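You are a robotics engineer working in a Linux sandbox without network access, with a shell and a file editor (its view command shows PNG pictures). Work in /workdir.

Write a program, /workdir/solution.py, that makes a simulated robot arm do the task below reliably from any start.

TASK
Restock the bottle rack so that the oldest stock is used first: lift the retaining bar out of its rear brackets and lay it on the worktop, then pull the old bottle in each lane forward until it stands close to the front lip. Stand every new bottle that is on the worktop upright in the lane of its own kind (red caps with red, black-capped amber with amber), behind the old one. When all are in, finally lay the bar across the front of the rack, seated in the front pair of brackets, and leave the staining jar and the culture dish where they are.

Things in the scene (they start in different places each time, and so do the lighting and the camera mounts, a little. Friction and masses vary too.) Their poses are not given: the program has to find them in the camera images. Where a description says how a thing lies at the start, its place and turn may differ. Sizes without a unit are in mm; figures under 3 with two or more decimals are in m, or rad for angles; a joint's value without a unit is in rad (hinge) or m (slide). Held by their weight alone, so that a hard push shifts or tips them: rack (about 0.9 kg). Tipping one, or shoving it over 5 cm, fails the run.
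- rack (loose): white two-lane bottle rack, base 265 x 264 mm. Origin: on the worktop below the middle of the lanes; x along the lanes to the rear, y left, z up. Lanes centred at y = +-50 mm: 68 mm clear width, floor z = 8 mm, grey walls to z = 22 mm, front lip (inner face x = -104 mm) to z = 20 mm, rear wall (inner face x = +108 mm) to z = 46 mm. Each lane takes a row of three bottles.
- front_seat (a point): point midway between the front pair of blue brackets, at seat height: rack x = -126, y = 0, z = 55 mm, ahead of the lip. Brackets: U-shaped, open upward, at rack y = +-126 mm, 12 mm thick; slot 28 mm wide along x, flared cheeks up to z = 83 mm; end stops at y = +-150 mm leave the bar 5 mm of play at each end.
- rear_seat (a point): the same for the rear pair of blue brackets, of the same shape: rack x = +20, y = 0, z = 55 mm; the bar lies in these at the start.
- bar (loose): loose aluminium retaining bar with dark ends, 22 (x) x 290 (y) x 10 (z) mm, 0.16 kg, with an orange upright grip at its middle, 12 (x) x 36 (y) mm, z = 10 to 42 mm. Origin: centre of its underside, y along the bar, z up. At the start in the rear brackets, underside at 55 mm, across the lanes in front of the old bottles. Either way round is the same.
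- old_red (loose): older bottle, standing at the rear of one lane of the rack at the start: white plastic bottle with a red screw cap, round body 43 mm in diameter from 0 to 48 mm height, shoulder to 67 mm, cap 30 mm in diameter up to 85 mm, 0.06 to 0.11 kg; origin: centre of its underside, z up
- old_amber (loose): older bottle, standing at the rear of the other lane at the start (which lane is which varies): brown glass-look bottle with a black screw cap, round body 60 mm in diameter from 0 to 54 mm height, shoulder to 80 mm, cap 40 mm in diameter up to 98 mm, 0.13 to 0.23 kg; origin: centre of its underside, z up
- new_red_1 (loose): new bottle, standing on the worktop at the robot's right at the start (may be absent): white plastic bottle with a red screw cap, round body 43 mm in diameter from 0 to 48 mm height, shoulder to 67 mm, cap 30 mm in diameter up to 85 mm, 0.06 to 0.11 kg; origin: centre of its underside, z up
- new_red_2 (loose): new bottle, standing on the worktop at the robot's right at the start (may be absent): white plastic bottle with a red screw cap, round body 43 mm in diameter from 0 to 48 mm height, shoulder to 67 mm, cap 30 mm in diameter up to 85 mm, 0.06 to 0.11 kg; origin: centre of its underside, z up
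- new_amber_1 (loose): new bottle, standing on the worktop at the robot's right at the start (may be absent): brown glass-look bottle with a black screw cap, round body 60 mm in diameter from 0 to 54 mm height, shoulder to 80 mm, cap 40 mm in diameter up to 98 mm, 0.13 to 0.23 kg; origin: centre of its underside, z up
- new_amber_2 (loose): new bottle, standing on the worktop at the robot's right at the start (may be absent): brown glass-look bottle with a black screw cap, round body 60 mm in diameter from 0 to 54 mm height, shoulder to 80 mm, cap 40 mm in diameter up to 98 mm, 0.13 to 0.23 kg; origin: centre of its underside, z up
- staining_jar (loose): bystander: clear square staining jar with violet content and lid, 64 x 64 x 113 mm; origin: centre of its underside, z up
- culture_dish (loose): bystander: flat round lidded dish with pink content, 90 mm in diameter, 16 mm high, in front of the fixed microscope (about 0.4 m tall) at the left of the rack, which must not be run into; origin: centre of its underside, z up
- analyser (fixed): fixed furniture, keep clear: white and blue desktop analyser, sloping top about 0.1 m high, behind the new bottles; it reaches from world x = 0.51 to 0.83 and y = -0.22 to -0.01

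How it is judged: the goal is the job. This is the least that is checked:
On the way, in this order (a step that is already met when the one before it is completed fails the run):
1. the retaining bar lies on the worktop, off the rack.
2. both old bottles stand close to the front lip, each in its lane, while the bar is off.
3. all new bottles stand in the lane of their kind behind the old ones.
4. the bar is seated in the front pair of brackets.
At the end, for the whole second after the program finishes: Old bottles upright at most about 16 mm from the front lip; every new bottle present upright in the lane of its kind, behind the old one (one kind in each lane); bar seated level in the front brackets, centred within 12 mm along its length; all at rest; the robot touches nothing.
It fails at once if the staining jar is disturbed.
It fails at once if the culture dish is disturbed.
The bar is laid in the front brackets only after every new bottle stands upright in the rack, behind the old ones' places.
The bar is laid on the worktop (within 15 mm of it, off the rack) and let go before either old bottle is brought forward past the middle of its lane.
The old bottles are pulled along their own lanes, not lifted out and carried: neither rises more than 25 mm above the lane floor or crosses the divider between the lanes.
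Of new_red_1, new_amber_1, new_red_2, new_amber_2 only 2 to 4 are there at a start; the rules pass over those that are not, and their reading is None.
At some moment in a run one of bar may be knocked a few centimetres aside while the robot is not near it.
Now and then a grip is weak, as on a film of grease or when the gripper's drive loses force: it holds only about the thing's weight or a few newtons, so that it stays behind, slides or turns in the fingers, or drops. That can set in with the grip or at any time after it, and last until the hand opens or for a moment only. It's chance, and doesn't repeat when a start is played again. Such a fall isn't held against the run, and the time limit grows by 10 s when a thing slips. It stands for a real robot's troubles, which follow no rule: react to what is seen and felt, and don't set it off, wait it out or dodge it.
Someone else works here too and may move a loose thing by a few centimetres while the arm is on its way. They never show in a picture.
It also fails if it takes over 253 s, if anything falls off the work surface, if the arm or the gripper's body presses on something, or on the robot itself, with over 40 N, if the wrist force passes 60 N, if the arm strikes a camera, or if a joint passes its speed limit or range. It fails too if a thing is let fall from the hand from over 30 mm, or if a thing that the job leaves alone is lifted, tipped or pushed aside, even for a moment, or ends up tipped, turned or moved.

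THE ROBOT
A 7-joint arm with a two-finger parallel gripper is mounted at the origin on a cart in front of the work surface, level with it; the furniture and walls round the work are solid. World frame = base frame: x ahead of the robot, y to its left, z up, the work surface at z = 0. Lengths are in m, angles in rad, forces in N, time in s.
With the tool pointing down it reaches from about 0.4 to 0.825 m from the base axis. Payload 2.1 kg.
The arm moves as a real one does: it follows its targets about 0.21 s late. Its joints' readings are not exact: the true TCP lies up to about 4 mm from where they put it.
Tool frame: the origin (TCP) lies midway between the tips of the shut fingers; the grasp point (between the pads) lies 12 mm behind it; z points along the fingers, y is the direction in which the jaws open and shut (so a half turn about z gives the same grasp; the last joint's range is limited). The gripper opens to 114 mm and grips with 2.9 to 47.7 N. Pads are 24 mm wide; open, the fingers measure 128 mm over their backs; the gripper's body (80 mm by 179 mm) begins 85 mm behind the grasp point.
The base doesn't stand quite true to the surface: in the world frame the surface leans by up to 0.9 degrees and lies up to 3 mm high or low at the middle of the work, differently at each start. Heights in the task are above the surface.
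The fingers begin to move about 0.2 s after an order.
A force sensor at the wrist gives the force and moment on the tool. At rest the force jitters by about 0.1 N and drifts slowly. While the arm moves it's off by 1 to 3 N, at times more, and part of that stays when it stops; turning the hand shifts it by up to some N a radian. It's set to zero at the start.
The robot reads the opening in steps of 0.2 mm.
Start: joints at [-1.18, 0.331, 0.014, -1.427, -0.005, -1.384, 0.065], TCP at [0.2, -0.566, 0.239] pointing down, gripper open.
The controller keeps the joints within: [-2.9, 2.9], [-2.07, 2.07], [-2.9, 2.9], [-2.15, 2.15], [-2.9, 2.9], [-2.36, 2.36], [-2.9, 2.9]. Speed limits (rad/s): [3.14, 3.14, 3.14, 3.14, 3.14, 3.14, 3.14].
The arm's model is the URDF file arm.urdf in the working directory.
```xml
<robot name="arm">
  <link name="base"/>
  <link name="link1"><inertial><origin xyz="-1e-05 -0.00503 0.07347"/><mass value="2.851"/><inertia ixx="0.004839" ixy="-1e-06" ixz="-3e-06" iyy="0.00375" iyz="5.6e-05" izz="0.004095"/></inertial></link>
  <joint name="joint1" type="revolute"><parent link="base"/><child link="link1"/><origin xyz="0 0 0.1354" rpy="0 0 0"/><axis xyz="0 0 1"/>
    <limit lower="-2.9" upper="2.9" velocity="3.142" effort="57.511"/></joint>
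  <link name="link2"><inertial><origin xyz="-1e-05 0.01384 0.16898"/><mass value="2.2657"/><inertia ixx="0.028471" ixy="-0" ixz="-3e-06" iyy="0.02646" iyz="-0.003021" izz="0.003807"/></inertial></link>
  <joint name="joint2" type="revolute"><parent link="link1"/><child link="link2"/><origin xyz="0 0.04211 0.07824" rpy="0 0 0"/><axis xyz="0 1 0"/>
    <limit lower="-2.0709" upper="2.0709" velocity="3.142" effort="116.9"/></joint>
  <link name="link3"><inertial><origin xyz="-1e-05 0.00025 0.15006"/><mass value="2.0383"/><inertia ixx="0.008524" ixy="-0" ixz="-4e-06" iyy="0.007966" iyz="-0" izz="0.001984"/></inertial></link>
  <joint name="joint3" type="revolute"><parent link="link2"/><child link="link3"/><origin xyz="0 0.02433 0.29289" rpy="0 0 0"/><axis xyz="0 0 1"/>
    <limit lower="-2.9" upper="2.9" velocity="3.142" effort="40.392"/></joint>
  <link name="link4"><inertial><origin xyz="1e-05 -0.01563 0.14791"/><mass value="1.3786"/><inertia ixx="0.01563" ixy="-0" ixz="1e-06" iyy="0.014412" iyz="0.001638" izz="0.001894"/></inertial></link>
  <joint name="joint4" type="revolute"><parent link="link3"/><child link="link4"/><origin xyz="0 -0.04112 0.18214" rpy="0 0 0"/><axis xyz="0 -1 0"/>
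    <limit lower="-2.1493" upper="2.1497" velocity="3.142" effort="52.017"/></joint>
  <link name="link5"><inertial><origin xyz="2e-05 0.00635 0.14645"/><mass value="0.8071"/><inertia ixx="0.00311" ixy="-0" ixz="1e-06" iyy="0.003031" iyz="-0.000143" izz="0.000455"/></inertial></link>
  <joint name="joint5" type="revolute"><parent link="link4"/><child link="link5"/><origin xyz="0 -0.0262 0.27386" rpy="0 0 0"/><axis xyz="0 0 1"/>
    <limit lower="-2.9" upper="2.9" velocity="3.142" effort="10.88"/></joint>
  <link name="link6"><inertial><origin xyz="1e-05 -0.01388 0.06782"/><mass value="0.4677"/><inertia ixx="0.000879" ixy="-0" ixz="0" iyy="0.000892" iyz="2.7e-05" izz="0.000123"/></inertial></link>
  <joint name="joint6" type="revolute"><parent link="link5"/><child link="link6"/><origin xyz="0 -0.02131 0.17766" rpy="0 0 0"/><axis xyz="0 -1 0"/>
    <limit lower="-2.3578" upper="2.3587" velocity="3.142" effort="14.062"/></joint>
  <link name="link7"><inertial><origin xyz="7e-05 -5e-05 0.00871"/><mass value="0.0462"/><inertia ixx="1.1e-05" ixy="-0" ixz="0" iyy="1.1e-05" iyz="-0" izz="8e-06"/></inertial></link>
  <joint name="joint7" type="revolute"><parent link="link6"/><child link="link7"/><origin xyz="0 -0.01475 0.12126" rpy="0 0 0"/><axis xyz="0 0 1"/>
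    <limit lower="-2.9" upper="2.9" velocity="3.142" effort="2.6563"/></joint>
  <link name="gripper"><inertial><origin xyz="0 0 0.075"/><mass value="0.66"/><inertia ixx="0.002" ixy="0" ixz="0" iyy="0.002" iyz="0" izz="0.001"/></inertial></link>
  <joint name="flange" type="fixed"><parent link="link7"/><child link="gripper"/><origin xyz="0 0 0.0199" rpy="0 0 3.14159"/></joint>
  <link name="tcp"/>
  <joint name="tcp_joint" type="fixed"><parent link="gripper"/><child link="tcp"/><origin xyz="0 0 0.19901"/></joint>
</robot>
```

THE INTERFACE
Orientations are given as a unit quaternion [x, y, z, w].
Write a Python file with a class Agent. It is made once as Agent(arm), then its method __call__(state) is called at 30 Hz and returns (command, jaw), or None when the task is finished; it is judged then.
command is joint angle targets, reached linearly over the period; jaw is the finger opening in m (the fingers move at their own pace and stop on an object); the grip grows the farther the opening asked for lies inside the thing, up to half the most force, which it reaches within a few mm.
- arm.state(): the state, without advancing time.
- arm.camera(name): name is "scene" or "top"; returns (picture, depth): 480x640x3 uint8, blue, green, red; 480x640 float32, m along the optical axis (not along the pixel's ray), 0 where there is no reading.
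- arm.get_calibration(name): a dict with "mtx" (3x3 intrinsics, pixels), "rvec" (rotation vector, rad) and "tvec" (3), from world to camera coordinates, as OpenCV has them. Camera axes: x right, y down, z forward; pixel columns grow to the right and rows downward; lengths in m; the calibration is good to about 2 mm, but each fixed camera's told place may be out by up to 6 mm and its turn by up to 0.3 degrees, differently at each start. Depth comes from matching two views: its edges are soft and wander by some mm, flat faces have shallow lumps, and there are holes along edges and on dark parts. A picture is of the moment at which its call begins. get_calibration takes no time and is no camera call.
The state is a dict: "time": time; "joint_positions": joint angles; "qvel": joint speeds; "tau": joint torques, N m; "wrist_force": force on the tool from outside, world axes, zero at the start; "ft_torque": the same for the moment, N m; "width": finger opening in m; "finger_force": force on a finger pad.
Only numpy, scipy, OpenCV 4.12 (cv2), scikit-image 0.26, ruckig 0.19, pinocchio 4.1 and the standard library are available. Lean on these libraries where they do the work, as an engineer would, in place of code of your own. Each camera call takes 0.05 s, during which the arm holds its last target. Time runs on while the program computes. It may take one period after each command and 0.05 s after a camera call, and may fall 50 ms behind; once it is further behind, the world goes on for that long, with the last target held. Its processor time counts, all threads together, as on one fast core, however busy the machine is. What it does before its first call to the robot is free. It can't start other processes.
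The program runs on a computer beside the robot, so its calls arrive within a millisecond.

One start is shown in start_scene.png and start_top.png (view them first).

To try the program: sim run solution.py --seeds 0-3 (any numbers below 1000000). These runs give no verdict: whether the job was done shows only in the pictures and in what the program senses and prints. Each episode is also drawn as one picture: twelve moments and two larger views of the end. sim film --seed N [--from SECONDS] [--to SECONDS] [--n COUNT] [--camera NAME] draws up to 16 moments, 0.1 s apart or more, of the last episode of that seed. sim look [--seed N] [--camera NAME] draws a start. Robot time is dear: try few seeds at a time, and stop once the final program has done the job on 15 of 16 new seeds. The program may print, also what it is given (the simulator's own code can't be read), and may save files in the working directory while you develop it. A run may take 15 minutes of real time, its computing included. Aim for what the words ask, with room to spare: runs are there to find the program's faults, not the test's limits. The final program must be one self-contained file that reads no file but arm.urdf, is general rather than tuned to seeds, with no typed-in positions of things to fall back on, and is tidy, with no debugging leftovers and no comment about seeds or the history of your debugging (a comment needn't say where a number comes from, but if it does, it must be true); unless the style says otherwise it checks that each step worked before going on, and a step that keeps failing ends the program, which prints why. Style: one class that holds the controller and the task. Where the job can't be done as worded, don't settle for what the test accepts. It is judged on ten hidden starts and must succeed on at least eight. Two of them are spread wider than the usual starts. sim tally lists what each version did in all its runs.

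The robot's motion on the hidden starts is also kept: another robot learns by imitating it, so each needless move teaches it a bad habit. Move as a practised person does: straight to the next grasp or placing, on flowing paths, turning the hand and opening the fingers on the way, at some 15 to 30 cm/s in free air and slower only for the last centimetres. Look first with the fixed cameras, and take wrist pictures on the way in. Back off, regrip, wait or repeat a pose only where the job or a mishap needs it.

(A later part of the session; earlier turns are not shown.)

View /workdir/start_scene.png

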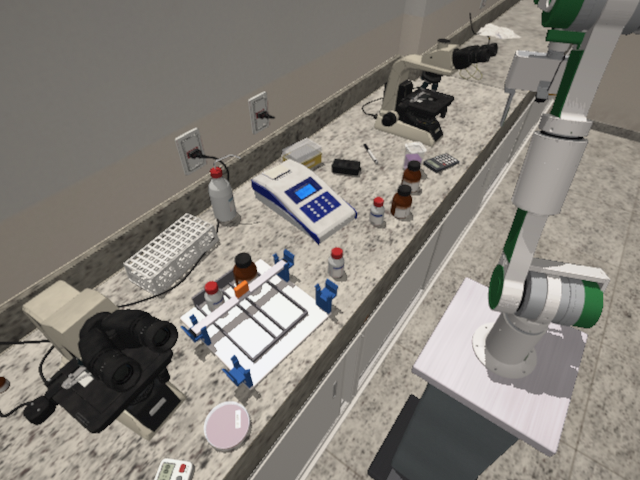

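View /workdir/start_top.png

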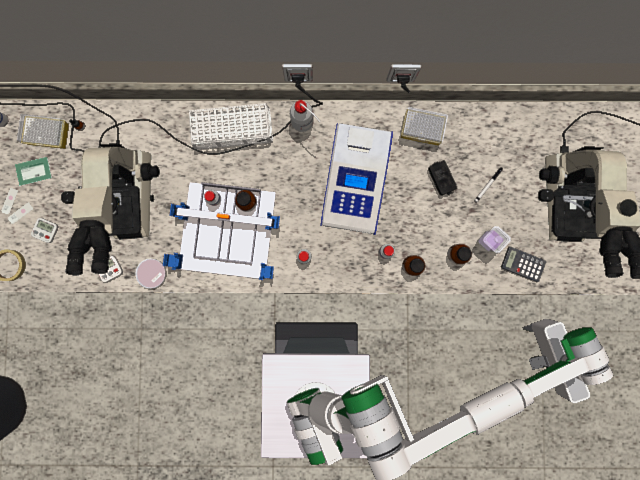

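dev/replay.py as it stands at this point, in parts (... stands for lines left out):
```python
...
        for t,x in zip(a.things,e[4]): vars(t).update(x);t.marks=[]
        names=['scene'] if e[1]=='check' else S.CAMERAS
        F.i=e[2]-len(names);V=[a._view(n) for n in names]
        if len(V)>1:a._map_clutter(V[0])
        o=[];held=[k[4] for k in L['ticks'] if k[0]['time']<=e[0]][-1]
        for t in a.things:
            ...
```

```bash
cd /workdir/dev; python3 - <<'E'
from ed import *
rep('''def round_skin''','''def scatter(solid):
    """Points some millimetres apart all over a solid."""
    points = np.linspace(solid[:, None], solid[None], 9).reshape(-1, 3)
    return np.unique(np.round(points / .005), axis=0) * .005


def round_skin''')
rep('''"bar": Record(width=.012, grip=.030, height=.042, colour="orange",''','''"bar": Record(width=.012, length=.036, grip=.030, height=.042, colour="orange",''')
rep('''grip=.036, height=.085,''','''cap=.030, grip=.036, height=.085,''')
rep('''grip=.040, height=.098,''','''cap=.040, grip=.040, height=.098,''')
rep('''# The colours that are matched''','''RACK_POINTS = np.vstack([scatter(s) for _, solids in KINDS["rack"].parts for s in solids])
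RACK_POINTS = RACK_POINTS[RACK_POINTS[:, 2] > .04]
BAR_POINTS = box(np.linspace(-.145, .145, 30), (-.011, .011), [.010])
# The colours that are matched''')
rep("LOOKOUT = np.array([.29, 0, .27, 0, 0])  # drawn back so far, the arm hides none of the worktop from above",
    "LOOKOUT = np.array([.28, -.12, .27])  # a hand drawn back to here is out of both cameras' way\nKNOCK = .075  # how far a knock may send the bar")

between("    def _park(self","    def _back_off",'''    def _park(self, bar):
        spot, yaw = self._parking_spot()
        grip = self._plan_grip(bar, spot, yaw)
        yield from self._pick(bar, grip)
        yield from self._place(bar, lambda: (spot, self._hand_yaw(yaw + grip.twist, spot)))

    def _pull_forward(self, bottle):
        def front():
            return self._from_rack(LIP + LIP_GAP + bottle.width / 2, self.lanes[bottle.kind], FLOOR)

        if not self._in_lane(bottle):
            raise Failure(f"the {bottle.name} has left its lane and may not be carried back")
        yield from self._pick(bottle, self._plan_grip(bottle, front(), self.rack.yaw))
        while True:
            goal = self._holding(self.grip, front(), self.goal[3])
            self._aim_lift(goal[2] + .002, LANDING_SPEED)
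            self._aim_level(goal, PULL_SPEED)
            if not (yield from self._until(lambda: self._to_go() < .004 or self.weakened, BUMP)):
                raise Mishap("it caught on something")
            if self._to_go() < .004:
                break
            self._brake()
            yield from self._regrip(bottle, goal[2])
        self._aim_lift(goal[2], LANDING_SPEED)
        yield from self._until(self._arrived)
        yield from self._release(bottle, FLOOR)

    def _stock(self, bottle):
        def place():
            slot = self._slot(bottle)
            if slot is None:
                raise Failure(f"there is no room in its lane for the {bottle.name}")
            return slot, self._hand_yaw(self.rack.yaw, slot)

        yield from self._pick(bottle, self._plan_grip(bottle, place()[0], self.rack.yaw))
        yield from self._place(bottle, place)

    def _seat(self, bar):
        def seat():
            return self._from_rack(FRONT_SEAT, 0, SEAT_Z)

        grip = self._plan_grip(bar, seat(), self.rack.yaw + np.pi / 2)
        yield from self._pick(bar, grip)
        yield from self._place(bar, lambda: (seat(), self._hand_yaw(self.rack.yaw + np.pi / 2 + grip.twist, seat())))

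    def _stand_up(self, bottle):
        """Right a fallen bottle on free worktop, or first lay it there if it lies too awkwardly for that."""
        if bottle.old:
            raise Failure(f"the {bottle.name} has fallen over and may not be lifted out")
        grip = self._plan_fallen_grip(bottle)
        lean = 0. if abs(grip.tilt) < 1. else np.copysign(np.pi / 2, grip.tilt)
        spot = self._free_spot(bottle, grip, lean)
        yield from self._pick(bottle, grip)
        yield from self._place(bottle, lambda: spot, lean)
        bottle.lost = True

    def _search(self, thing):
        """Draw the arm back and look for a thing anywhere on the bench, lying any way."""
        yield from self._rise(TALLEST + PAD_BACK)
        self._aim_lift(LOOKOUT[2])
        self._aim_level(np.r_[LOOKOUT, self._hand_yaw(0, LOOKOUT), 0])
        yield from self._until(self._arrived)
        yield from self._wait(.3)
        if not self._register(thing, self._look()):
            yield from self._wait(.5)
            raise Mishap("it is nowhere to be seen on the bench")

''')
between("    def _pick(self","    def _rise",'''    def _pick(self, thing, grip):
        """Travel to a thing, following what is seen of it on the way, and grip it."""
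        offset, twist = grip.pose[:3] - thing.at, grip.pose[3] - thing.yaw

        def goal():
            return np.r_[thing.at + offset, grip.pose[3] + wrap(thing.yaw + twist - grip.pose[3]), grip.pose[4]]

        yield from self._rise(TALLEST + PAD_BACK)
        self.grip, self.jaw = grip, grip.width + grip.play
        self._aim_level(goal())
        if len(self.hand_marks) < 4:
            for distance in np.arange(self._to_go() - .25, .12, -.2):
                yield from self._until(lambda: self._to_go() < distance)
                yield from self._sight_hand()
                self._aim_level(goal())
        yield from self._until(lambda: self._to_go() < .035)
        if self._glance(thing) is False and self.tries[self.job] == 1:  # a later try follows a better look
            raise Mishap("it is no longer where it was")
        crowding = self._crowding(goal(), self.jaw, self._obstacles(thing, thing.at, .16))
        if crowding > grip.crowding + CRAMPED and not thing.lean:
            raise Mishap("it has been moved up against something")
        self._aim_level(goal())
        yield from self._until(lambda: self._to_go() < .012 and abs(self.state["width"] - self.jaw) < .012)
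        wary = thing.rough or crowding > CRAMPED or self.blocked
        if not (yield from self._descend(goal()[2], .055 if wary else 0, FEELING_SPEED, BUMP)):
            self.blocked.append(goal())
            raise Mishap("the fingers met something on the way down")
        yield from self._close(thing)
        self.blocked = []

    def _close(self, thing):
        """Close the fingers, using the moment to check the rest of the scene."""
        grip, deadline = self.grip, self.state["time"] + 1.2
        self.jaw = grip.width - SQUEEZE
        yield from self._wait(.12)
        self._look(but=thing)
        if self._next_job() and self._next_job()[0] != self.job[0]:
            raise Mishap("something else needs seeing to first")
        yield from self._until(lambda: self.state["time"] > deadline or
                               self.state["finger_force"] > 1 and self.state["width"] < grip.width + .002)
        if not -.004 < self.state["width"] - grip.width < .003:
            self.blocked.append(self.pose.copy())
            raise Mishap("the fingers did not close on it")
        self.held, self.weakened, self.gripped_at = thing, False, self.state["time"]
        grip.offset = (thing.at - self.pose[:3]) @ turn(*self.pose[3:]) * (1, 0, 1)

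    def _regrip(self, thing, z):
        """Answer a weak grip: set the thing down where it is, open the fingers and close them again."""
        print(f"{self.state['time']:.1f} s, {thing.name}: the grip is weak, so it is renewed")
        self.tries[self.job] += 1
        if self.tries[self.job] > TRIES:
            raise Failure(f"the grip on the {thing.name} keeps giving way")
        self._aim_lift(z, .1, sharp=True)
        yield from self._until(self._arrived, BUMP)
        yield from self._wait(.1)
        thing.at = np.r_[(self.pose[:3] + turn(*self.pose[3:]) @ self.grip.offset)[:2], thing.at[2]]
        thing.marks, self.held, self.jaw = [], None, self.grip.width + self.grip.play
        yield from self._until(lambda: self.state["width"] > self.grip.width + .003)
        self._aim_lift(z, LANDING_SPEED)
        yield from self._until(self._arrived, BUMP)
        yield from self._close(thing)

    @staticmethod
    def _holding(grip, spot, yaw, lean=0.):
        """The hand pose that puts a thing held with a grip at a spot."""
        lean -= grip.tilt
        return np.r_[spot - turn(yaw, lean) @ grip.offset, yaw, lean]

    def _place(self, thing, place, lean=0.):
        """Carry the held thing to place() = (spot, hand yaw) and set it down; if that is blocked, on free worktop."""
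        yield from self._lift_off(thing)
        if not (yield from self._set_down(thing, place, lean)) and self._over_rack(place()[0]):
            print(f"{self.state['time']:.1f} s, {thing.name}: its place is blocked, so it is set aside")
            self._aim_lift(TALLEST + HEADROOM + thing.height)
            yield from self._until(self._arrived)
            if thing is self.bar:
                spot, yaw = self._parking_spot()
                aside = spot, self._hand_yaw(yaw + self.grip.twist, spot)
            else:
                aside = self._free_spot(thing, self.grip, lean)
            yield from self._set_down(thing, lambda: aside, lean)
            yield from self._release(thing, 0.)
            thing.lost = True
        else:
            yield from self._release(thing, place()[0][2])

    def _lift_off(self, thing):
        """Raise the held thing to travelling height."""
        ground = self.pose[2]
        clear = TALLEST + (np.linalg.norm(self.grip.offset) + .025 if thing.lean else thing.grip)
        if thing is self.bar and self._parked():
            way_out = self._way_out()
            if way_out.any():
                self._aim_lift(ground + .003, LANDING_SPEED)
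                self._aim_level(self.pose + np.r_[way_out, 0, 0], .08)
                yield from self._until(lambda: self._to_go() < .004)
        while True:
            self._aim_lift(max(clear, ground) + HEADROOM)
            if not (yield from self._until(lambda: self.pose[2] > clear - .012 or self.weakened, BUMP + 3)):
                self._aim_lift(ground, .1)
                yield from self._until(self._arrived, BUMP + 3)
                raise Mishap("it is caught under something")
            if not self.weakened or ground > clear:
                return
            yield from self._regrip(thing, ground)

    def _set_down(self, thing, place, lean):
        """Travel with the held thing and lower it; False if it comes to rest well above its place."""
        self._aim_level(self._holding(self.grip, *place(), lean))
        if self._over_rack(place()[0]):
            yield from self._until(lambda: self._to_go() < .035)
            self._glance(self.rack)
        goal = self._holding(self.grip, *place(), lean)
        self._aim_level(goal)
        yield from self._until(lambda: self._to_go() < .010)
        if thing.rough or self.weakened:  # how low it hangs in the fingers is not known: feel for the surface
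            yield from self._descend(goal[2] - .006, .030, FEELING_SPEED, TOUCH)
        else:
            yield from self._descend(goal[2] + .0005, .012, LANDING_SPEED, BUMP)
        return self.pose[2] < goal[2] + .03

    def _release(self, thing, z):
        """Open the fingers, using the moment to check the rest of the scene."""
        yield from self._wait(.06)
        thing.at = np.r_[(self.pose[:3] + turn(*self.pose[3:]) @ self.grip.offset)[:2], z]
        thing.yaw, thing.lean, thing.rough, thing.marks = self.pose[3] - self.grip.twist, 0., False, []
        self.held, self.jaw = None, self.grip.width + JAW_PLAYS[0]
        yield from self._wait(.1)
        self._look(but=thing)
        yield from self._until(lambda: self.state["width"] > self.grip.width + .002)

''')
between("    def _neighbours","    @staticmethod\n    def _crowding",'''    def _obstacles(self, but, near, radius):
        """Points of the furniture and of all things but one, round a place."""
        points = [self.clutter, self._placed(self.rack, RACK_POINTS)]
        for thing in self.things:
            if thing not in (but, self.rack) and not thing.lost:
                points += [self._placed(thing, skin) for _, skin, _ in thing.skin]
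        points = np.vstack(points)
        return points[np.linalg.norm(points[:, :2] - near[:2], axis=1) < radius]

''')
rep('''box((-.012, .012), [s * (opening / 2 + t)], [z])''','''box((-.012, 0, .012), [s * (opening / 2 + t)], [z])''')
rep('''        apart = hand[:, None] - points[points[:, 2] > hand[:, 2].min() - .015]
        apart[..., 2] = np.maximum(apart[..., 2], 0)
        return (np.maximum(1 - np.linalg.norm(apart, axis=2).min(1, initial=1) / .015, 0) ** 2).sum()
''','''        points = points[points[:, 2] > hand[:, 2].min() - MARGIN]
        gaps = cdist(hand[:, :2], points[:, :2], "sqeuclidean") + np.maximum(hand[:, 2:] - points[:, 2], 0) ** 2
        return (np.maximum(1 - np.sqrt(gaps.min(1, initial=1)) / MARGIN, 0) ** 2).sum()
''')
rep("from scipy.spatial.transform","from scipy.spatial.distance import cdist\nfrom scipy.spatial.transform")
rep("FIRM_GRIP, BUMP","MARGIN, CRAMPED = .014, 1.5  # the clearance wanted round the hand, and a crowding at which it may touch\nFIRM_GRIP, BUMP")
between("    def _plan_grip","    def _can_travel",'''    def _best_grip(self, thing, candidates, points):
        """Of some (pose, width, twist, penalty), the grip with the most room, shunning those that were blocked."""
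        options = []
        for pose, width, twist, penalty in candidates:
            for tried in self.blocked:
                apart = np.r_[(pose[:3] - tried[:3]) / .012, wrap(pose[3] - tried[3]) / .3, (abs(pose[4]) - abs(tried[4])) / .6]
                penalty += 4 * np.exp(-apart @ apart)
            for play in JAW_PLAYS:
                crowding = self._crowding(pose, width + play, points)
                grip = Record(pose=pose, width=width, play=play, twist=twist, crowding=crowding,
                              offset=(thing.at - pose[:3]) @ turn(*pose[3:]),
                              tilt=thing.lean * np.cos(pose[3] - thing.yaw) - pose[4])
                options.append((crowding + penalty - 50 * play, grip))
                if crowding < .3:
                    break
        if not options:
            raise Failure(f"the {thing.name} or its destination is out of reach")
        return min(options, key=lambda option: option[0])[1]

    def _plan_grip(self, thing, spot, spot_yaw):
        """A grip from above, with the least lean that reaches both the thing and its destination."""
        if thing is self.bar:  # across its handle, or along it where there is no room beside the bar
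            ways = [(thing.yaw, thing.width, 0., 0.), (thing.yaw + np.pi / 2, thing.length, np.pi / 2, .6 + 20 * abs(thing.lean))]
        else:
            turns = np.radians([0] if self._over_lanes(thing.at) else np.arange(-90, 90, 15))
            ways = [(self.rack.yaw + a, thing.width, 0., .2 * abs(a)) for a in turns]
        centre, candidates = self._placed(thing, np.array([0, 0, thing.grip])), []
        for yaw, width, twist, penalty in ways:
            nearest = self._hand_yaw(yaw, centre)
            for yaw in [nearest] + [nearest + np.pi, nearest - np.pi] * (thing is self.bar):
                tilt, end_yaw = thing.lean * np.cos(yaw - thing.yaw), yaw + wrap(spot_yaw + twist - yaw)
                for lean in sorted(np.linspace(-.4, .4, 41), key=abs):
                    pose, end = np.r_[centre, yaw, tilt + lean], np.r_[spot + (0, 0, thing.grip), end_yaw, lean]
                    if self._reaches(pose) and self._reaches(end):
                        if abs(np.arctan2(centre[1], centre[0]) - yaw) < 2.65:
                            candidates.append((pose, width, twist, penalty + 2 * abs(lean) + .3 * abs(yaw - nearest)))
                        break
        return self._best_grip(thing, candidates, self._obstacles(thing, centre, .16))

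    def _plan_fallen_grip(self, bottle):
        """A grip across a fallen bottle, leaning towards its cap if there is room, so that it can be stood up."""
        stations = ((bottle.grip - .004, bottle.width, 0.), (bottle.grip + .008, bottle.width, .3),
                    (.016, bottle.width, .5), (.006, bottle.width, 1.), (bottle.height - .005, bottle.cap, 1.2))
        candidates = []
        for tilt, flip in product(np.radians([45, 55, 35, 20, 70, 90, 110]), (-2, -1, 0, 1)):
            yaw, lean = bottle.yaw % (2 * np.pi) + flip * np.pi, (bottle.lean - tilt) * (-1) ** flip
            tips = PAD_BACK * np.cos(lean) + .012 * abs(np.sin(lean))
            penalty = .5 * abs(tilt - np.pi / 4) + 1.5 * (tilt > 1) + .1 * abs(yaw - self.pose[3])
            for station, width, awkward in stations if abs(lean) < 1 else ():
                centre = self._placed(bottle, np.array([0, 0, station]))
                pose = np.r_[centre[:2], max(centre[2], WALL_TOP * self._over_lanes(centre) + tips + .003), yaw, lean]
                if self._can_travel(self.pose, pose):
                    candidates.append((pose, width, 0., penalty + awkward))
        return self._best_grip(bottle, candidates, self._obstacles(bottle, bottle.at, .40))

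    def _way_out(self):
        """The slide that gets a knocked bar out from under anything that may overhang it."""
        points = self._obstacles(self.bar, self.bar.at, .25)
        points, outline = points[points[:, 2] > .03, :2], self._placed(self.bar, BAR_POINTS)[:, :2]

        def gap(slide):
            return cdist(outline + slide[:2], points).min(initial=1)

        if gap(np.zeros(3)) > .008:
            return np.zeros(3)
        slides = [turn(self.bar.yaw) @ (0, side * distance, 0) for side in (1, -1) for distance in np.arange(.01, .05, .005)]
        slides = [s for s in slides if gap(s / 2) >= gap(0 * s) and not self._over_rack(self.bar.at + s)]
        return max(slides, key=lambda s: min(gap(s), .012) - .05 * np.linalg.norm(s), default=np.zeros(3))

''')
between("    def _free_spot","    # ------------------------------------------------------------------ motion",'''    def _free_spot(self, bottle, grip, lean):
        """A bare place and a hand yaw for setting a bottle down, upright or lying ready to be stood up."""
        others = self._obstacles(bottle, bottle.at, 2.)
        taken = np.vstack([others, self._placed(self.bar, BAR_POINTS), self._rack_area(RACK_X, RACK_HALF)])
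        room = np.minimum(self._distance_from(taken, self.litter), self._distance_from(others[:0], self.delicate) - .03)
        spots, room = GRID[::5, ::5].reshape(-1, 2), room[::5, ::5].ravel()
        cost = np.linalg.norm(spots - grip.pose[:2], axis=1) + np.linalg.norm(spots - self.rack.at[:2], axis=1)
        fit = (room > .04) & (np.abs(np.linalg.norm(spots, axis=1) - .6) < .17) & (spots[:, 1] < self.rack.at[1])
        for i in [i for i in np.argsort(cost - 15 * np.minimum(room, .07)) if fit[i]][:60]:
            centre = np.r_[spots[i], bottle.width / 2 if lean else bottle.grip]
            points = others[np.linalg.norm(others[:, :2] - spots[i], axis=1) < .40]
            for yaw in grip.pose[3] + np.array(sorted(np.radians(np.arange(-180, 181, 30)), key=abs)):
                spot = centre - turn(yaw, lean) @ (0, 0, bottle.grip)
                poses = [self._holding(grip, spot, yaw, lean)] + [np.r_[centre, yaw, lean / 2]] * bool(lean)
                if all(self._can_travel(grip.pose, p) and self._crowding(p, bottle.width + JAW_PLAYS[0], points) < .05
                       for p in poses):
                    return spot, yaw
        raise Failure(f"there is no free worktop on which to set the {bottle.name}")

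    def _parking_spot(self):
        """A near stretch of bare worktop, from which a knock sends the bar neither into harm nor out of reach."""
        points = self._obstacles(self.bar, self.rack.at, 2.)
        new = np.reshape([b.at for b in self.bottles if not self._over_rack(b.at)], (-1, 3))
        low = self._distance_from(np.vstack([points, self._rack_area(RACK_X, RACK_HALF)]), self.litter)
        tall = self._distance_from(np.vstack([points[points[:, 2] > .092], self._rack_area((LIP, .095), .07)]))
        delicate = self._distance_from(new, self.delicate)
        brackets = self._distance_from(self._placed(self.rack, RACK_POINTS[np.abs(RACK_POINTS[:, 1]) > .1]))
        spots = GRID[::2, ::2].reshape(-1, 2)
        spots = spots[(low[::2, ::2].ravel() > .015) & (np.abs(np.linalg.norm(spots, axis=1) - .61) < .16)]
        options = []
        for twist in np.radians(np.arange(-90, 90, 7.5)):
            across, along = turn(self.rack.yaw + twist)[:2, :2].T
            bar = self._cells(spots[:, None] + np.linspace(-.14, .14, 15)[:, None] * along)
            hand = self._cells(spots[:, None] + np.linspace(-.07, .07, 5)[:, None] * across)
            room = np.minimum(low[bar].min(1) - .011, tall[hand].min(1) - .02)
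            score = (np.minimum(room, .02) + .4 * np.minimum(room, .05)
                     + np.minimum(delicate[bar].min(1) - .011, KNOCK)
                     + .6 * np.minimum(brackets[self._cells(spots)], KNOCK + .01)
                     - .04 * np.linalg.norm(spots - self.rack.at[:2], axis=1) - .002 * abs(twist) - (room < .008))
            i = score.argmax()
            options.append((score[i], *spots[i], self.rack.yaw + twist + np.pi / 2))
        score, x, y, yaw = max(options)
        if score < -.5:
            raise Failure("there is no room on the worktop for the bar")
        return np.array([x, y, 0.]), yaw

''')
rep("self.held.width - SQUEEZE","self.grip.width - SQUEEZE")
rep('''            rotation = tool.rotation @ DOWN
            origin = tool.act(np.array([0, 0, -PAD_BACK])) + rotation @ self.in_hand
            solids += [s @ (rotation @ turn(0, self.tilt_in_hand)).T + origin for _, part in self.held.parts for s in part]
''','''            rotation = tool.rotation @ DOWN
            origin = tool.act(np.array([0, 0, -PAD_BACK])) + rotation @ self.grip.offset
            rotation = rotation @ turn(-self.grip.twist, self.grip.tilt)
            solids += [s @ rotation.T + origin for _, part in self.held.parts for s in part]
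''')
between("    def _map_clutter","    @staticmethod\n    def _cells",'''    def _map_clutter(self, top):
        """Refresh the points of all that is not a known thing, keeping those that the arm or a thing hides."""
        shown = cv2.erode(self._unclaimed(top), np.ones((9, 9), np.uint8)) > 0
        on_bench = ((top.points[..., :2] > GRID[0, 0]) & (top.points[..., :2] < GRID[-1, -1])).all(-1)
        fresh = top.points[on_bench & (top.points[..., 2] > .016) & shown[::2, ::2]]
        rack = np.abs(self._on_rack(fresh) - (-.015, 0, 0)) < (.14, .14, .04)
        u, v = self._indices("top", self.clutter)
        self.clutter = np.vstack([self.clutter[~shown[v, u]], fresh[~rack.all(1)]])

''')
rep('''the worktop, and return its points."""''','''the worktop, and the points of every second pixel."""''')
rep('''(640, 480))
        return points
''','''(640, 480))
        view.points = points
''')
rep('''        self._map_clutter(views[0])
        for thing in self.things:''','''        self._relief(views[0])
        for thing in self.things:''')
rep('''                    thing.lost = True
        return views''','''                    thing.lost = True
        if not any(t.lost for t in self.things) and not (but and self.job[0] == self._stand_up):
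            self._map_clutter(views[0])
        return views''')
rep("        self._map_clutter(top)\n\n        self.rack","        self._relief(top)\n\n        self.rack")
between("        self.backdrop = {","    def _add",'''        self._map_clutter(top)
        unclaimed = self._unclaimed(top)
        self.backdrop = {colour: cv2.dilate(self._colour(top, colour) * unclaimed, np.ones((5, 5)))
                         for colour in ("orange", "red", "dark")}
        self.litter = cv2.blur(self._plan_view(self._colour(top, "dark") * unclaimed, 0), (2, 2)) > .8
        dish_and_jar = cv2.blur(self._plan_view(self._colour(top, "violet") * unclaimed, .03), (7, 7)) > .6
        brink = ndimage.binary_opening(self._plan_view(top.heights, 0) < -.03, iterations=2)
        self.delicate = ndimage.binary_dilation(dish_and_jar, iterations=5) | brink

''')
rep('''                  "label": lambda''','''                  "violet": lambda: ((r + b) / 2 - g - .01) / .03 - 9 * share("blue"),
                  "label": lambda''')
rep("        floor = FLOOR * self._over_lanes(np.r_[seed, 0])\n",'''        floor = np.zeros(GRID.shape[:2])
        np.maximum.at(floor, self._cells(self.clutter), self.clutter[:, 2] - .006)
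        floor = ndimage.grey_erosion(ndimage.grey_closing(floor, 3), 3)
        floor[self._cells(self._rack_area((LIP, REAR_WALL), LANE_Y + LANE_HALF))] = FLOOR
''')
rep('''            return total / weights + 30 * np.maximum(floor - x[2] - (hull @ rotations)[..., 2].min(1), 0)
''','''            placed = hull @ rotations + x[:3].T[:, None]
            return total / weights + 20 * np.maximum(floor[self._cells(placed)] - placed[..., 2], 0).max(1)
''')
rep("self.held, self.tries = None, {}","self.held, self.tries, self.blocked = None, {}, []")
rep(", q=np.array(state[\"joint_positions\"]), heights=None)",", q=np.array(state[\"joint_positions\"]))")
save()
E
cd ..; sed -i 's/(lambda r:.*,a.rack.yaw)) if/(lambda r:(np.degrees(r.pose[3:]-[a.rack.yaw,0]),r.play,round(r.crowding,2)))(a._plan_grip(t,a._from_rack(0,0,0),a.rack.yaw)) if/; s/if .new. in t.name else/if t.kind!="rack" else/; s/a._add(.bar.,sp,yaw)/a._add("bar",sp,yaw);o=overlay(a,d["top"][0][0],"top",2);u,v=(a._pixels("top",np.insert(S.GRID[a.delicate],2,0,1))*2).astype(int).clip(0,[1279,959]).T;o[v,u]=(0,0,255);u,v=(a._pixels("top",a.clutter)*2).astype(int).clip(0,[1279,959]).T;o[v,u]=(255,0,0)/; s/T.append(overlay(a,d..top...0..0.,.top.,2)/T.append(o/' dev/off.py; sed -i 's/a._map_clutter(V\[0\])/a._relief(V[0])/' dev/replay.py; python3 dev/off.py | cut -c1-90 | grep -v rack
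```

View /workdir/pics/g.png

```text
0 t 0.32 0.10 hand 1 err [ 1.8 -0.4  0.4 -0.1 -3.2 -3.2 -0.2  0.5 -0.2  2.5  0.9 -1.2 14.7
    bar [21.8  3.2 55. ] 2 0.7 (array([90.,  0.]), 0.024, np.float64(0.0))
    new red bottle [ 400.5 -165.7    0. ] 2 0.4 (array([0., 0.]), 0.024, np.float64(0.0))
    new red bottle [ 458.4 -223.     0. ] 2 0.2 (array([0., 0.]), 0.024, np.float64(0.0))
    old red bottle [ 75.  -50.2   8. ] 2 0.0 (array([0., 0.]), 0.024, np.float64(0.0))
    old amber bottle [72.1 51.   8. ] 2 0.3 (array([0., 0.]), 0.024, np.float64(0.0))
1 t 0.39 0.09 hand 1 err [-1.2 -1.3  0.6 -1.9  2.1 -2.2  0.3 -0.6 -0.4 -0.6  0.2  4.2  4.7
    bar [19.5 -0.1 55. ] 1 0.0 (array([-90.,   0.]), 0.024, np.float64(0.0))
    new red bottle [ 469.5 -417.6    0. ] 2 0.2 (array([-0.,  0.]), 0.024, np.float64(0.01
    new red bottle [491.1  32.5   0. ] 2 0.3 (array([-0.,  0.]), 0.024, np.float64(0.0))
    old red bottle [71.9 48.3  8. ] 2 0.0 (array([-0.,  0.]), 0.024, np.float64(0.0))
    new amber bottle [ 419.4 -104.7    0. ] 2 0.4 (array([-0.,  0.]), 0.024, np.float64(0.
    new amber bottle [ 468.6 -300.9    0. ] 2 0.4 (array([-0.,  0.]), 0.024, np.float64(0.
    old amber bottle [ 71.3 -50.    8. ] 2 0.3 (array([-0.,  0.]), 0.024, np.float64(0.0))
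2 t 0.26 0.10 hand 1 err [ 1.4  0.2  0.7  1.1 -2.6 -4.1 -1.5 -0.2 -0.4  1.1  5.3  2.  16.9
    bar [21.2  2.3 55. ] 2 0.4 (array([90.,  0.]), 0.024, np.float64(0.0))
    new red bottle [ 449.7 -252.4    0. ] 2 0.3 (array([-0.,  0.]), 0.024, np.float64(0.0)
    new red bottle [ 450.6 -128.     0. ] 2 0.4 (array([-0.,  0.]), 0.024, np.float64(0.0)
    old red bottle [ 73.3 -49.    8. ] 2 0.4 (array([-0.,  0.]), 0.024, np.float64(0.0))
    new amber bottle [459.3 -39.7   0. ] 2 0.1 (array([-0.,  0.]), 0.024, np.float64(0.0))
    old amber bottle [72.1 49.7  8. ] 2 0.4 (array([-0.,  0.]), 0.024, np.float64(0.0))
3 t 0.26 0.11 hand 1 err [-0.2  1.2  0.1  3.   0.3 -2.7 -0.2 -0.9  0.1 -2.2  2.1 -0.8  4.1
    bar [18.8 -0.4 55. ] 2 0.7 (array([-90.,   0.]), 0.024, np.float64(0.0))
    new red bottle [ 407.6 -217.9    0. ] 2 0.6 (array([0., 0.]), 0.024, np.float64(0.0))
    old red bottle [ 70.9 -49.1   8. ] 2 0.3 (array([0., 0.]), 0.024, np.float64(0.0))
    new amber bottle [ 382.2 -328.1    0. ] 2 0.4 (array([0., 0.]), 0.024, np.float64(0.0)
    new amber bottle [ 499.7 -265.6    0. ] 2 0.6 (array([0., 0.]), 0.024, np.float64(0.0)
    old amber bottle [75.2 49.7  8. ] 2 0.3 (array([0., 0.]), 0.024, np.float64(0.0))
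4 t 0.35 0.14 hand 1 err [-0.6 -0.2  1.7  0.1  1.1 -2.1  1.2 -0.9 -1.8 -1.  -2.2 -1.3 -3.3
    bar [21.  -0.3 55. ] 1 0.0 (array([90.,  0.]), 0.024, np.float64(0.0))
    new red bottle [ 417.7 -223.7    0. ] 2 0.4 (array([-0.,  0.]), 0.024, np.float64(0.0)
    old red bottle [72.9 50.8  8. ] 2 0.7 (array([-0.,  0.]), 0.024, np.float64(0.0))
    new amber bottle [ 424.3 -113.8    0. ] 2 0.2 (array([-0.,  0.]), 0.024, np.float64(0.
    old amber bottle [ 70.4 -48.1   8. ] 2 0.4 (array([-0.,  0.]), 0.024, np.float64(0.0))
5 t 0.37 0.16 hand 1 err [-0.7  0.1  1.6  0.5  1.3 -1.4  0.6 -1.3 -1.5 -1.4 -0.3  0.3 12.3
    bar [18.7 -1.  55. ] 2 0.6 (array([90.,  0.]), 0.024, np.float64(0.0))
    new red bottle [ 500.5 -228.5    0. ] 2 0.4 (array([-0.,  0.]), 0.024, np.float64(0.0)
    old red bottle [ 72.4 -48.5   8. ] 2 0.8 (array([-0.,  0.]), 0.024, np.float64(0.0))
    new amber bottle [ 444.4 -133.4    0. ] 2 0.4 (array([-0.,  0.]), 0.024, np.float64(0.
    old amber bottle [71.  49.7  8. ] 2 0.4 (array([-0.,  0.]), 0.024, np.float64(0.0))
6 t 0.39 0.15 hand 1 err [-0.5  0.6 -0.3  1.9  0.8 -3.8  0.3 -0.7  0.5 -2.  -0.7 -2.1  5.3
    bar [22.7  0.9 55. ] 2 0.6 (array([90.,  0.]), 0.024, np.float64(0.0))
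    new red bottle [ 421.5 -163.9    0. ] 2 0.6 (array([-0.,  0.]), 0.024, np.float64(0.0)
    old red bottle [ 70.  -51.2   8. ] 2 0.3 (array([-0.,  0.]), 0.024, np.float64(0.0))
    new amber bottle [ 446.  -316.9    0. ] 2 0.1 (array([-0.,  0.]), 0.024, np.float64(0.
    new amber bottle [457.3 -24.1   0. ] 2 0.2 (array([-0.,  0.]), 0.024, np.float64(0.0))
    old amber bottle [73.9 49.2  8. ] 2 0.1 (array([-0.,  0.]), 0.024, np.float64(0.0))
7 t 0.26 0.15 hand 1 err [ 1.4  0.  -1.1  0.6 -2.6 -3.2 -0.9  1.1  1.1  1.6  2.2 -0.6 16.6
    bar [19.5  3.6 55. ] 1 0.0 (array([90.,  0.]), 0.024, np.float64(0.0))
    new red bottle [ 463.8 -196.3    0. ] 2 0.1 (array([0., 0.]), 0.024, np.float64(0.0))
    old red bottle [73.7 51.3  8. ] 2 0.2 (array([0., 0.]), 0.024, np.float64(0.0))
    new amber bottle [ 404.3 -347.1    0. ] 2 1.4 (array([0., 0.]), 0.024, np.float64(0.0)
    new amber bottle [ 421.6 -126.3    0. ] 2 0.6 (array([0., 0.]), 0.024, np.float64(0.0)
    old amber bottle [ 69.2 -48.5   8. ] 2 0.4 (array([0., 0.]), 0.024, np.float64(0.0))
8 t 0.40 0.14 hand 1 err [-0.9  0.1  0.4  1.1  1.3 -3.1  1.  -0.8 -0.3 -1.8 -1.  -0.7 -0.3
    bar [22.  -0.9 55. ] 2 0.6 (array([-90.,   0.]), 0.024, np.float64(0.0))
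    new red bottle [ 399.9 -157.6    0. ] 2 0.3 (array([-0.,  0.]), 0.024, np.float64(0.0)
    new red bottle [ 494.5 -365.8    0. ] 2 0.5 (array([-0.,  0.]), 0.024, np.float64(0.0)
    old red bottle [ 72.4 -48.6   8. ] 2 0.5 (array([-0.,  0.]), 0.024, np.float64(0.0))
    new amber bottle [ 433.4 -307.2    0. ] 2 0.3 (array([-0.,  0.]), 0.024, np.float64(0.
    old amber bottle [68.2 51.2  8. ] 2 0.4 (array([-0.,  0.]), 0.024, np.float64(0.0))
9 t 0.36 0.15 hand 1 err [ 0.4 -0.2 -0.2  0.5 -0.7 -1.8  0.7  0.3  0.1  0.2 -0.1 -1.1 11.7
    bar [20.1 -2.5 55. ] 1 0.0 (array([90.,  0.]), 0.024, np.float64(0.0))
    new red bottle [ 389.9 -159.6    0. ] 2 0.1 (array([0. , 1.1]), 0.024, np.float64(0.0)
    new red bottle [ 439.4 -308.7    0. ] 2 0.2 (array([0., 0.]), 0.024, np.float64(0.0))
    old red bottle [71.8 51.   8. ] 2 0.1 (array([0., 0.]), 0.024, np.float64(0.0))
    old amber bottle [ 72.5 -49.2   8. ] 2 0.1 (array([0., 0.]), 0.024, np.float64(0.0))
10 t 0.38 0.13 hand 1 err [ 2.   0.1  0.8  0.8 -3.6 -1.8 -0.4  0.4 -0.7  2.5  2.7 -0.9 -1.
    bar [21.4  3.3 55. ] 2 0.9 (array([-90.,   0.]), 0.024, np.float64(0.0))
    new red bottle [454.8 -51.8   0. ] 2 0.3 (array([-0.,  0.]), 0.024, np.float64(0.0))
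    old red bottle [ 70.7 -49.5   8. ] 2 0.7 (array([-0.,  0.]), 0.024, np.float64(0.0))
    new amber bottle [ 443.9 -231.4    0. ] 2 0.3 (array([-0.,  0.]), 0.024, np.float64(0.
    new amber bottle [ 455.1 -364.     0. ] 2 0.4 (array([-0.,  0.]), 0.024, np.float64(0.
    old amber bottle [71.7 49.1  8. ] 2 0.2 (array([-0.,  0.]), 0.024, np.float64(0.0))
11 t 0.39 0.14 hand 1 err [-0.7  0.   0.6  0.4  1.3 -2.   0.1 -0.8 -0.5 -1.5  1.1  1.8 -4.
    bar [18.9  2.7 55. ] 2 1.3 (array([90.,  0.]), 0.024, np.float64(0.0))
    new red bottle [ 442.9 -386.7    0. ] 2 0.1 (array([15.,  0.]), 0.024, np.float64(0.0)
    new red bottle [ 495.9 -258.3    0. ] 2 0.2 (array([0., 0.]), 0.024, np.float64(0.0))
    old red bottle [73.2 50.5  8. ] 2 0.2 (array([0., 0.]), 0.024, np.float64(0.0))
    new amber bottle [ 418.5 -204.1    0. ] 2 0.3 (array([0., 0.]), 0.024, np.float64(0.0)
    new amber bottle [416.4 -82.    0. ] 2 0.5 (array([0. , 1.1]), 0.024, np.float64(0.0))
    old amber bottle [ 74.7 -50.4   8. ] 2 0.4 (array([0., 0.]), 0.024, np.float64(0.0))
```

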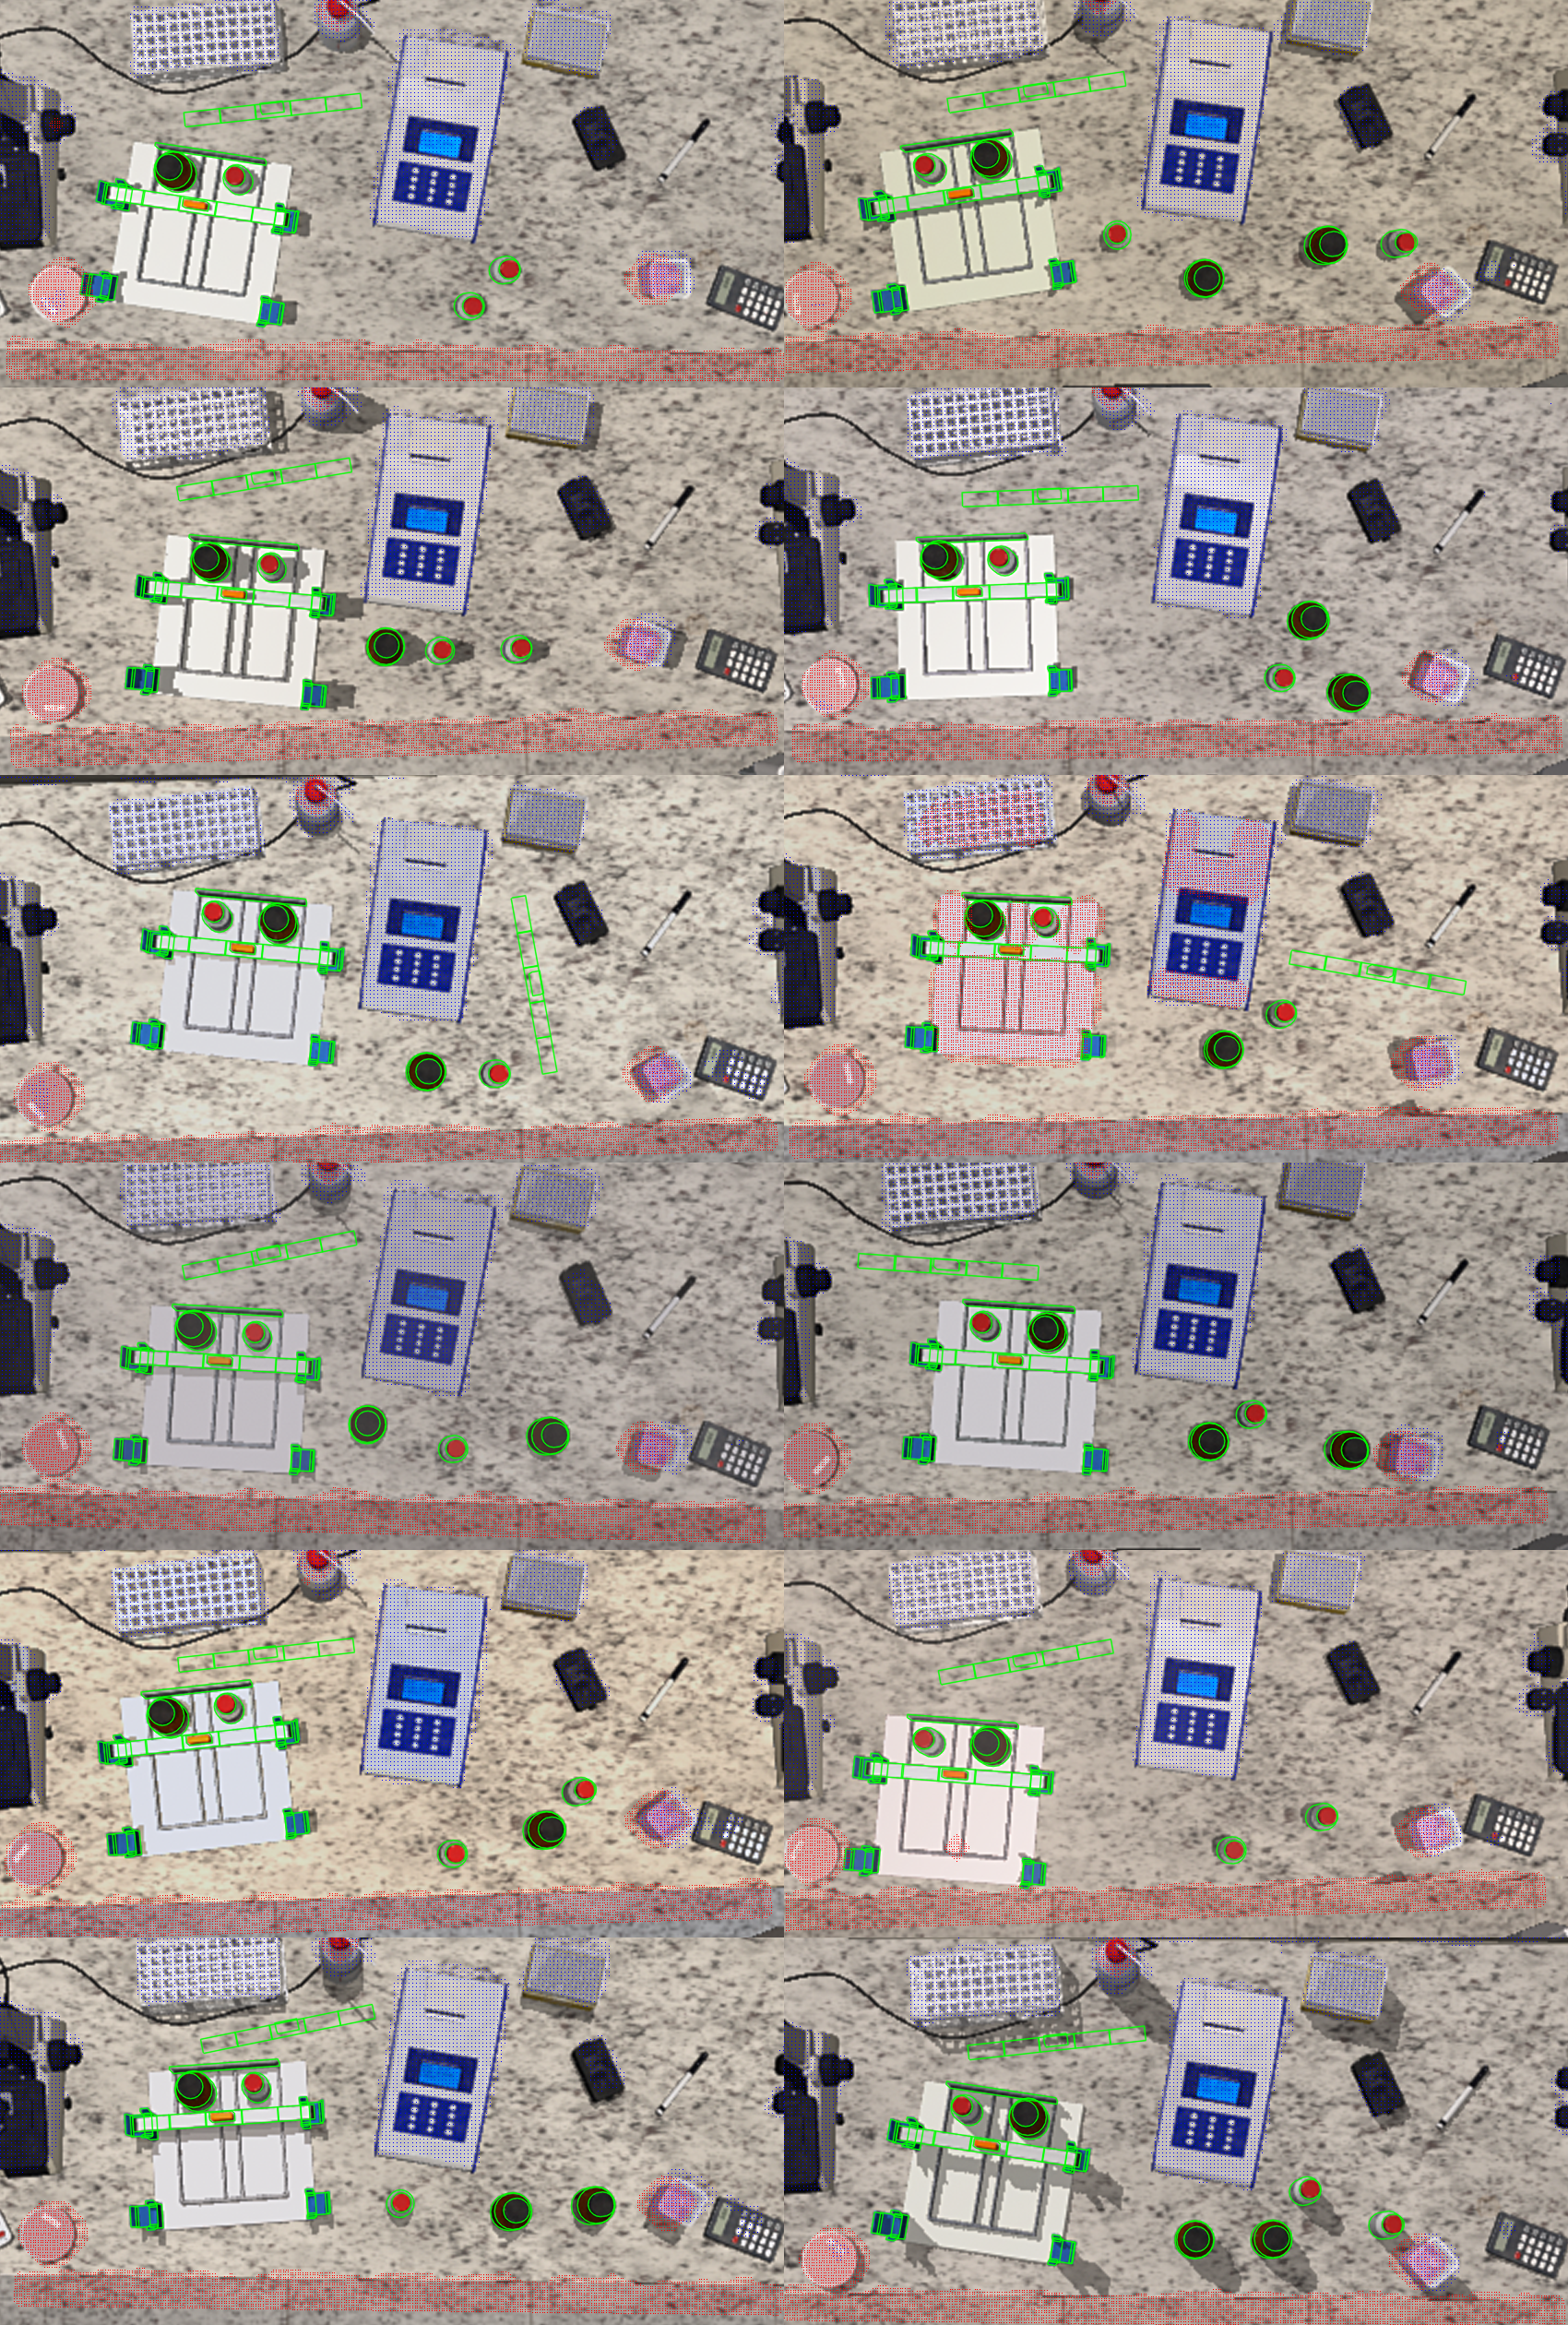

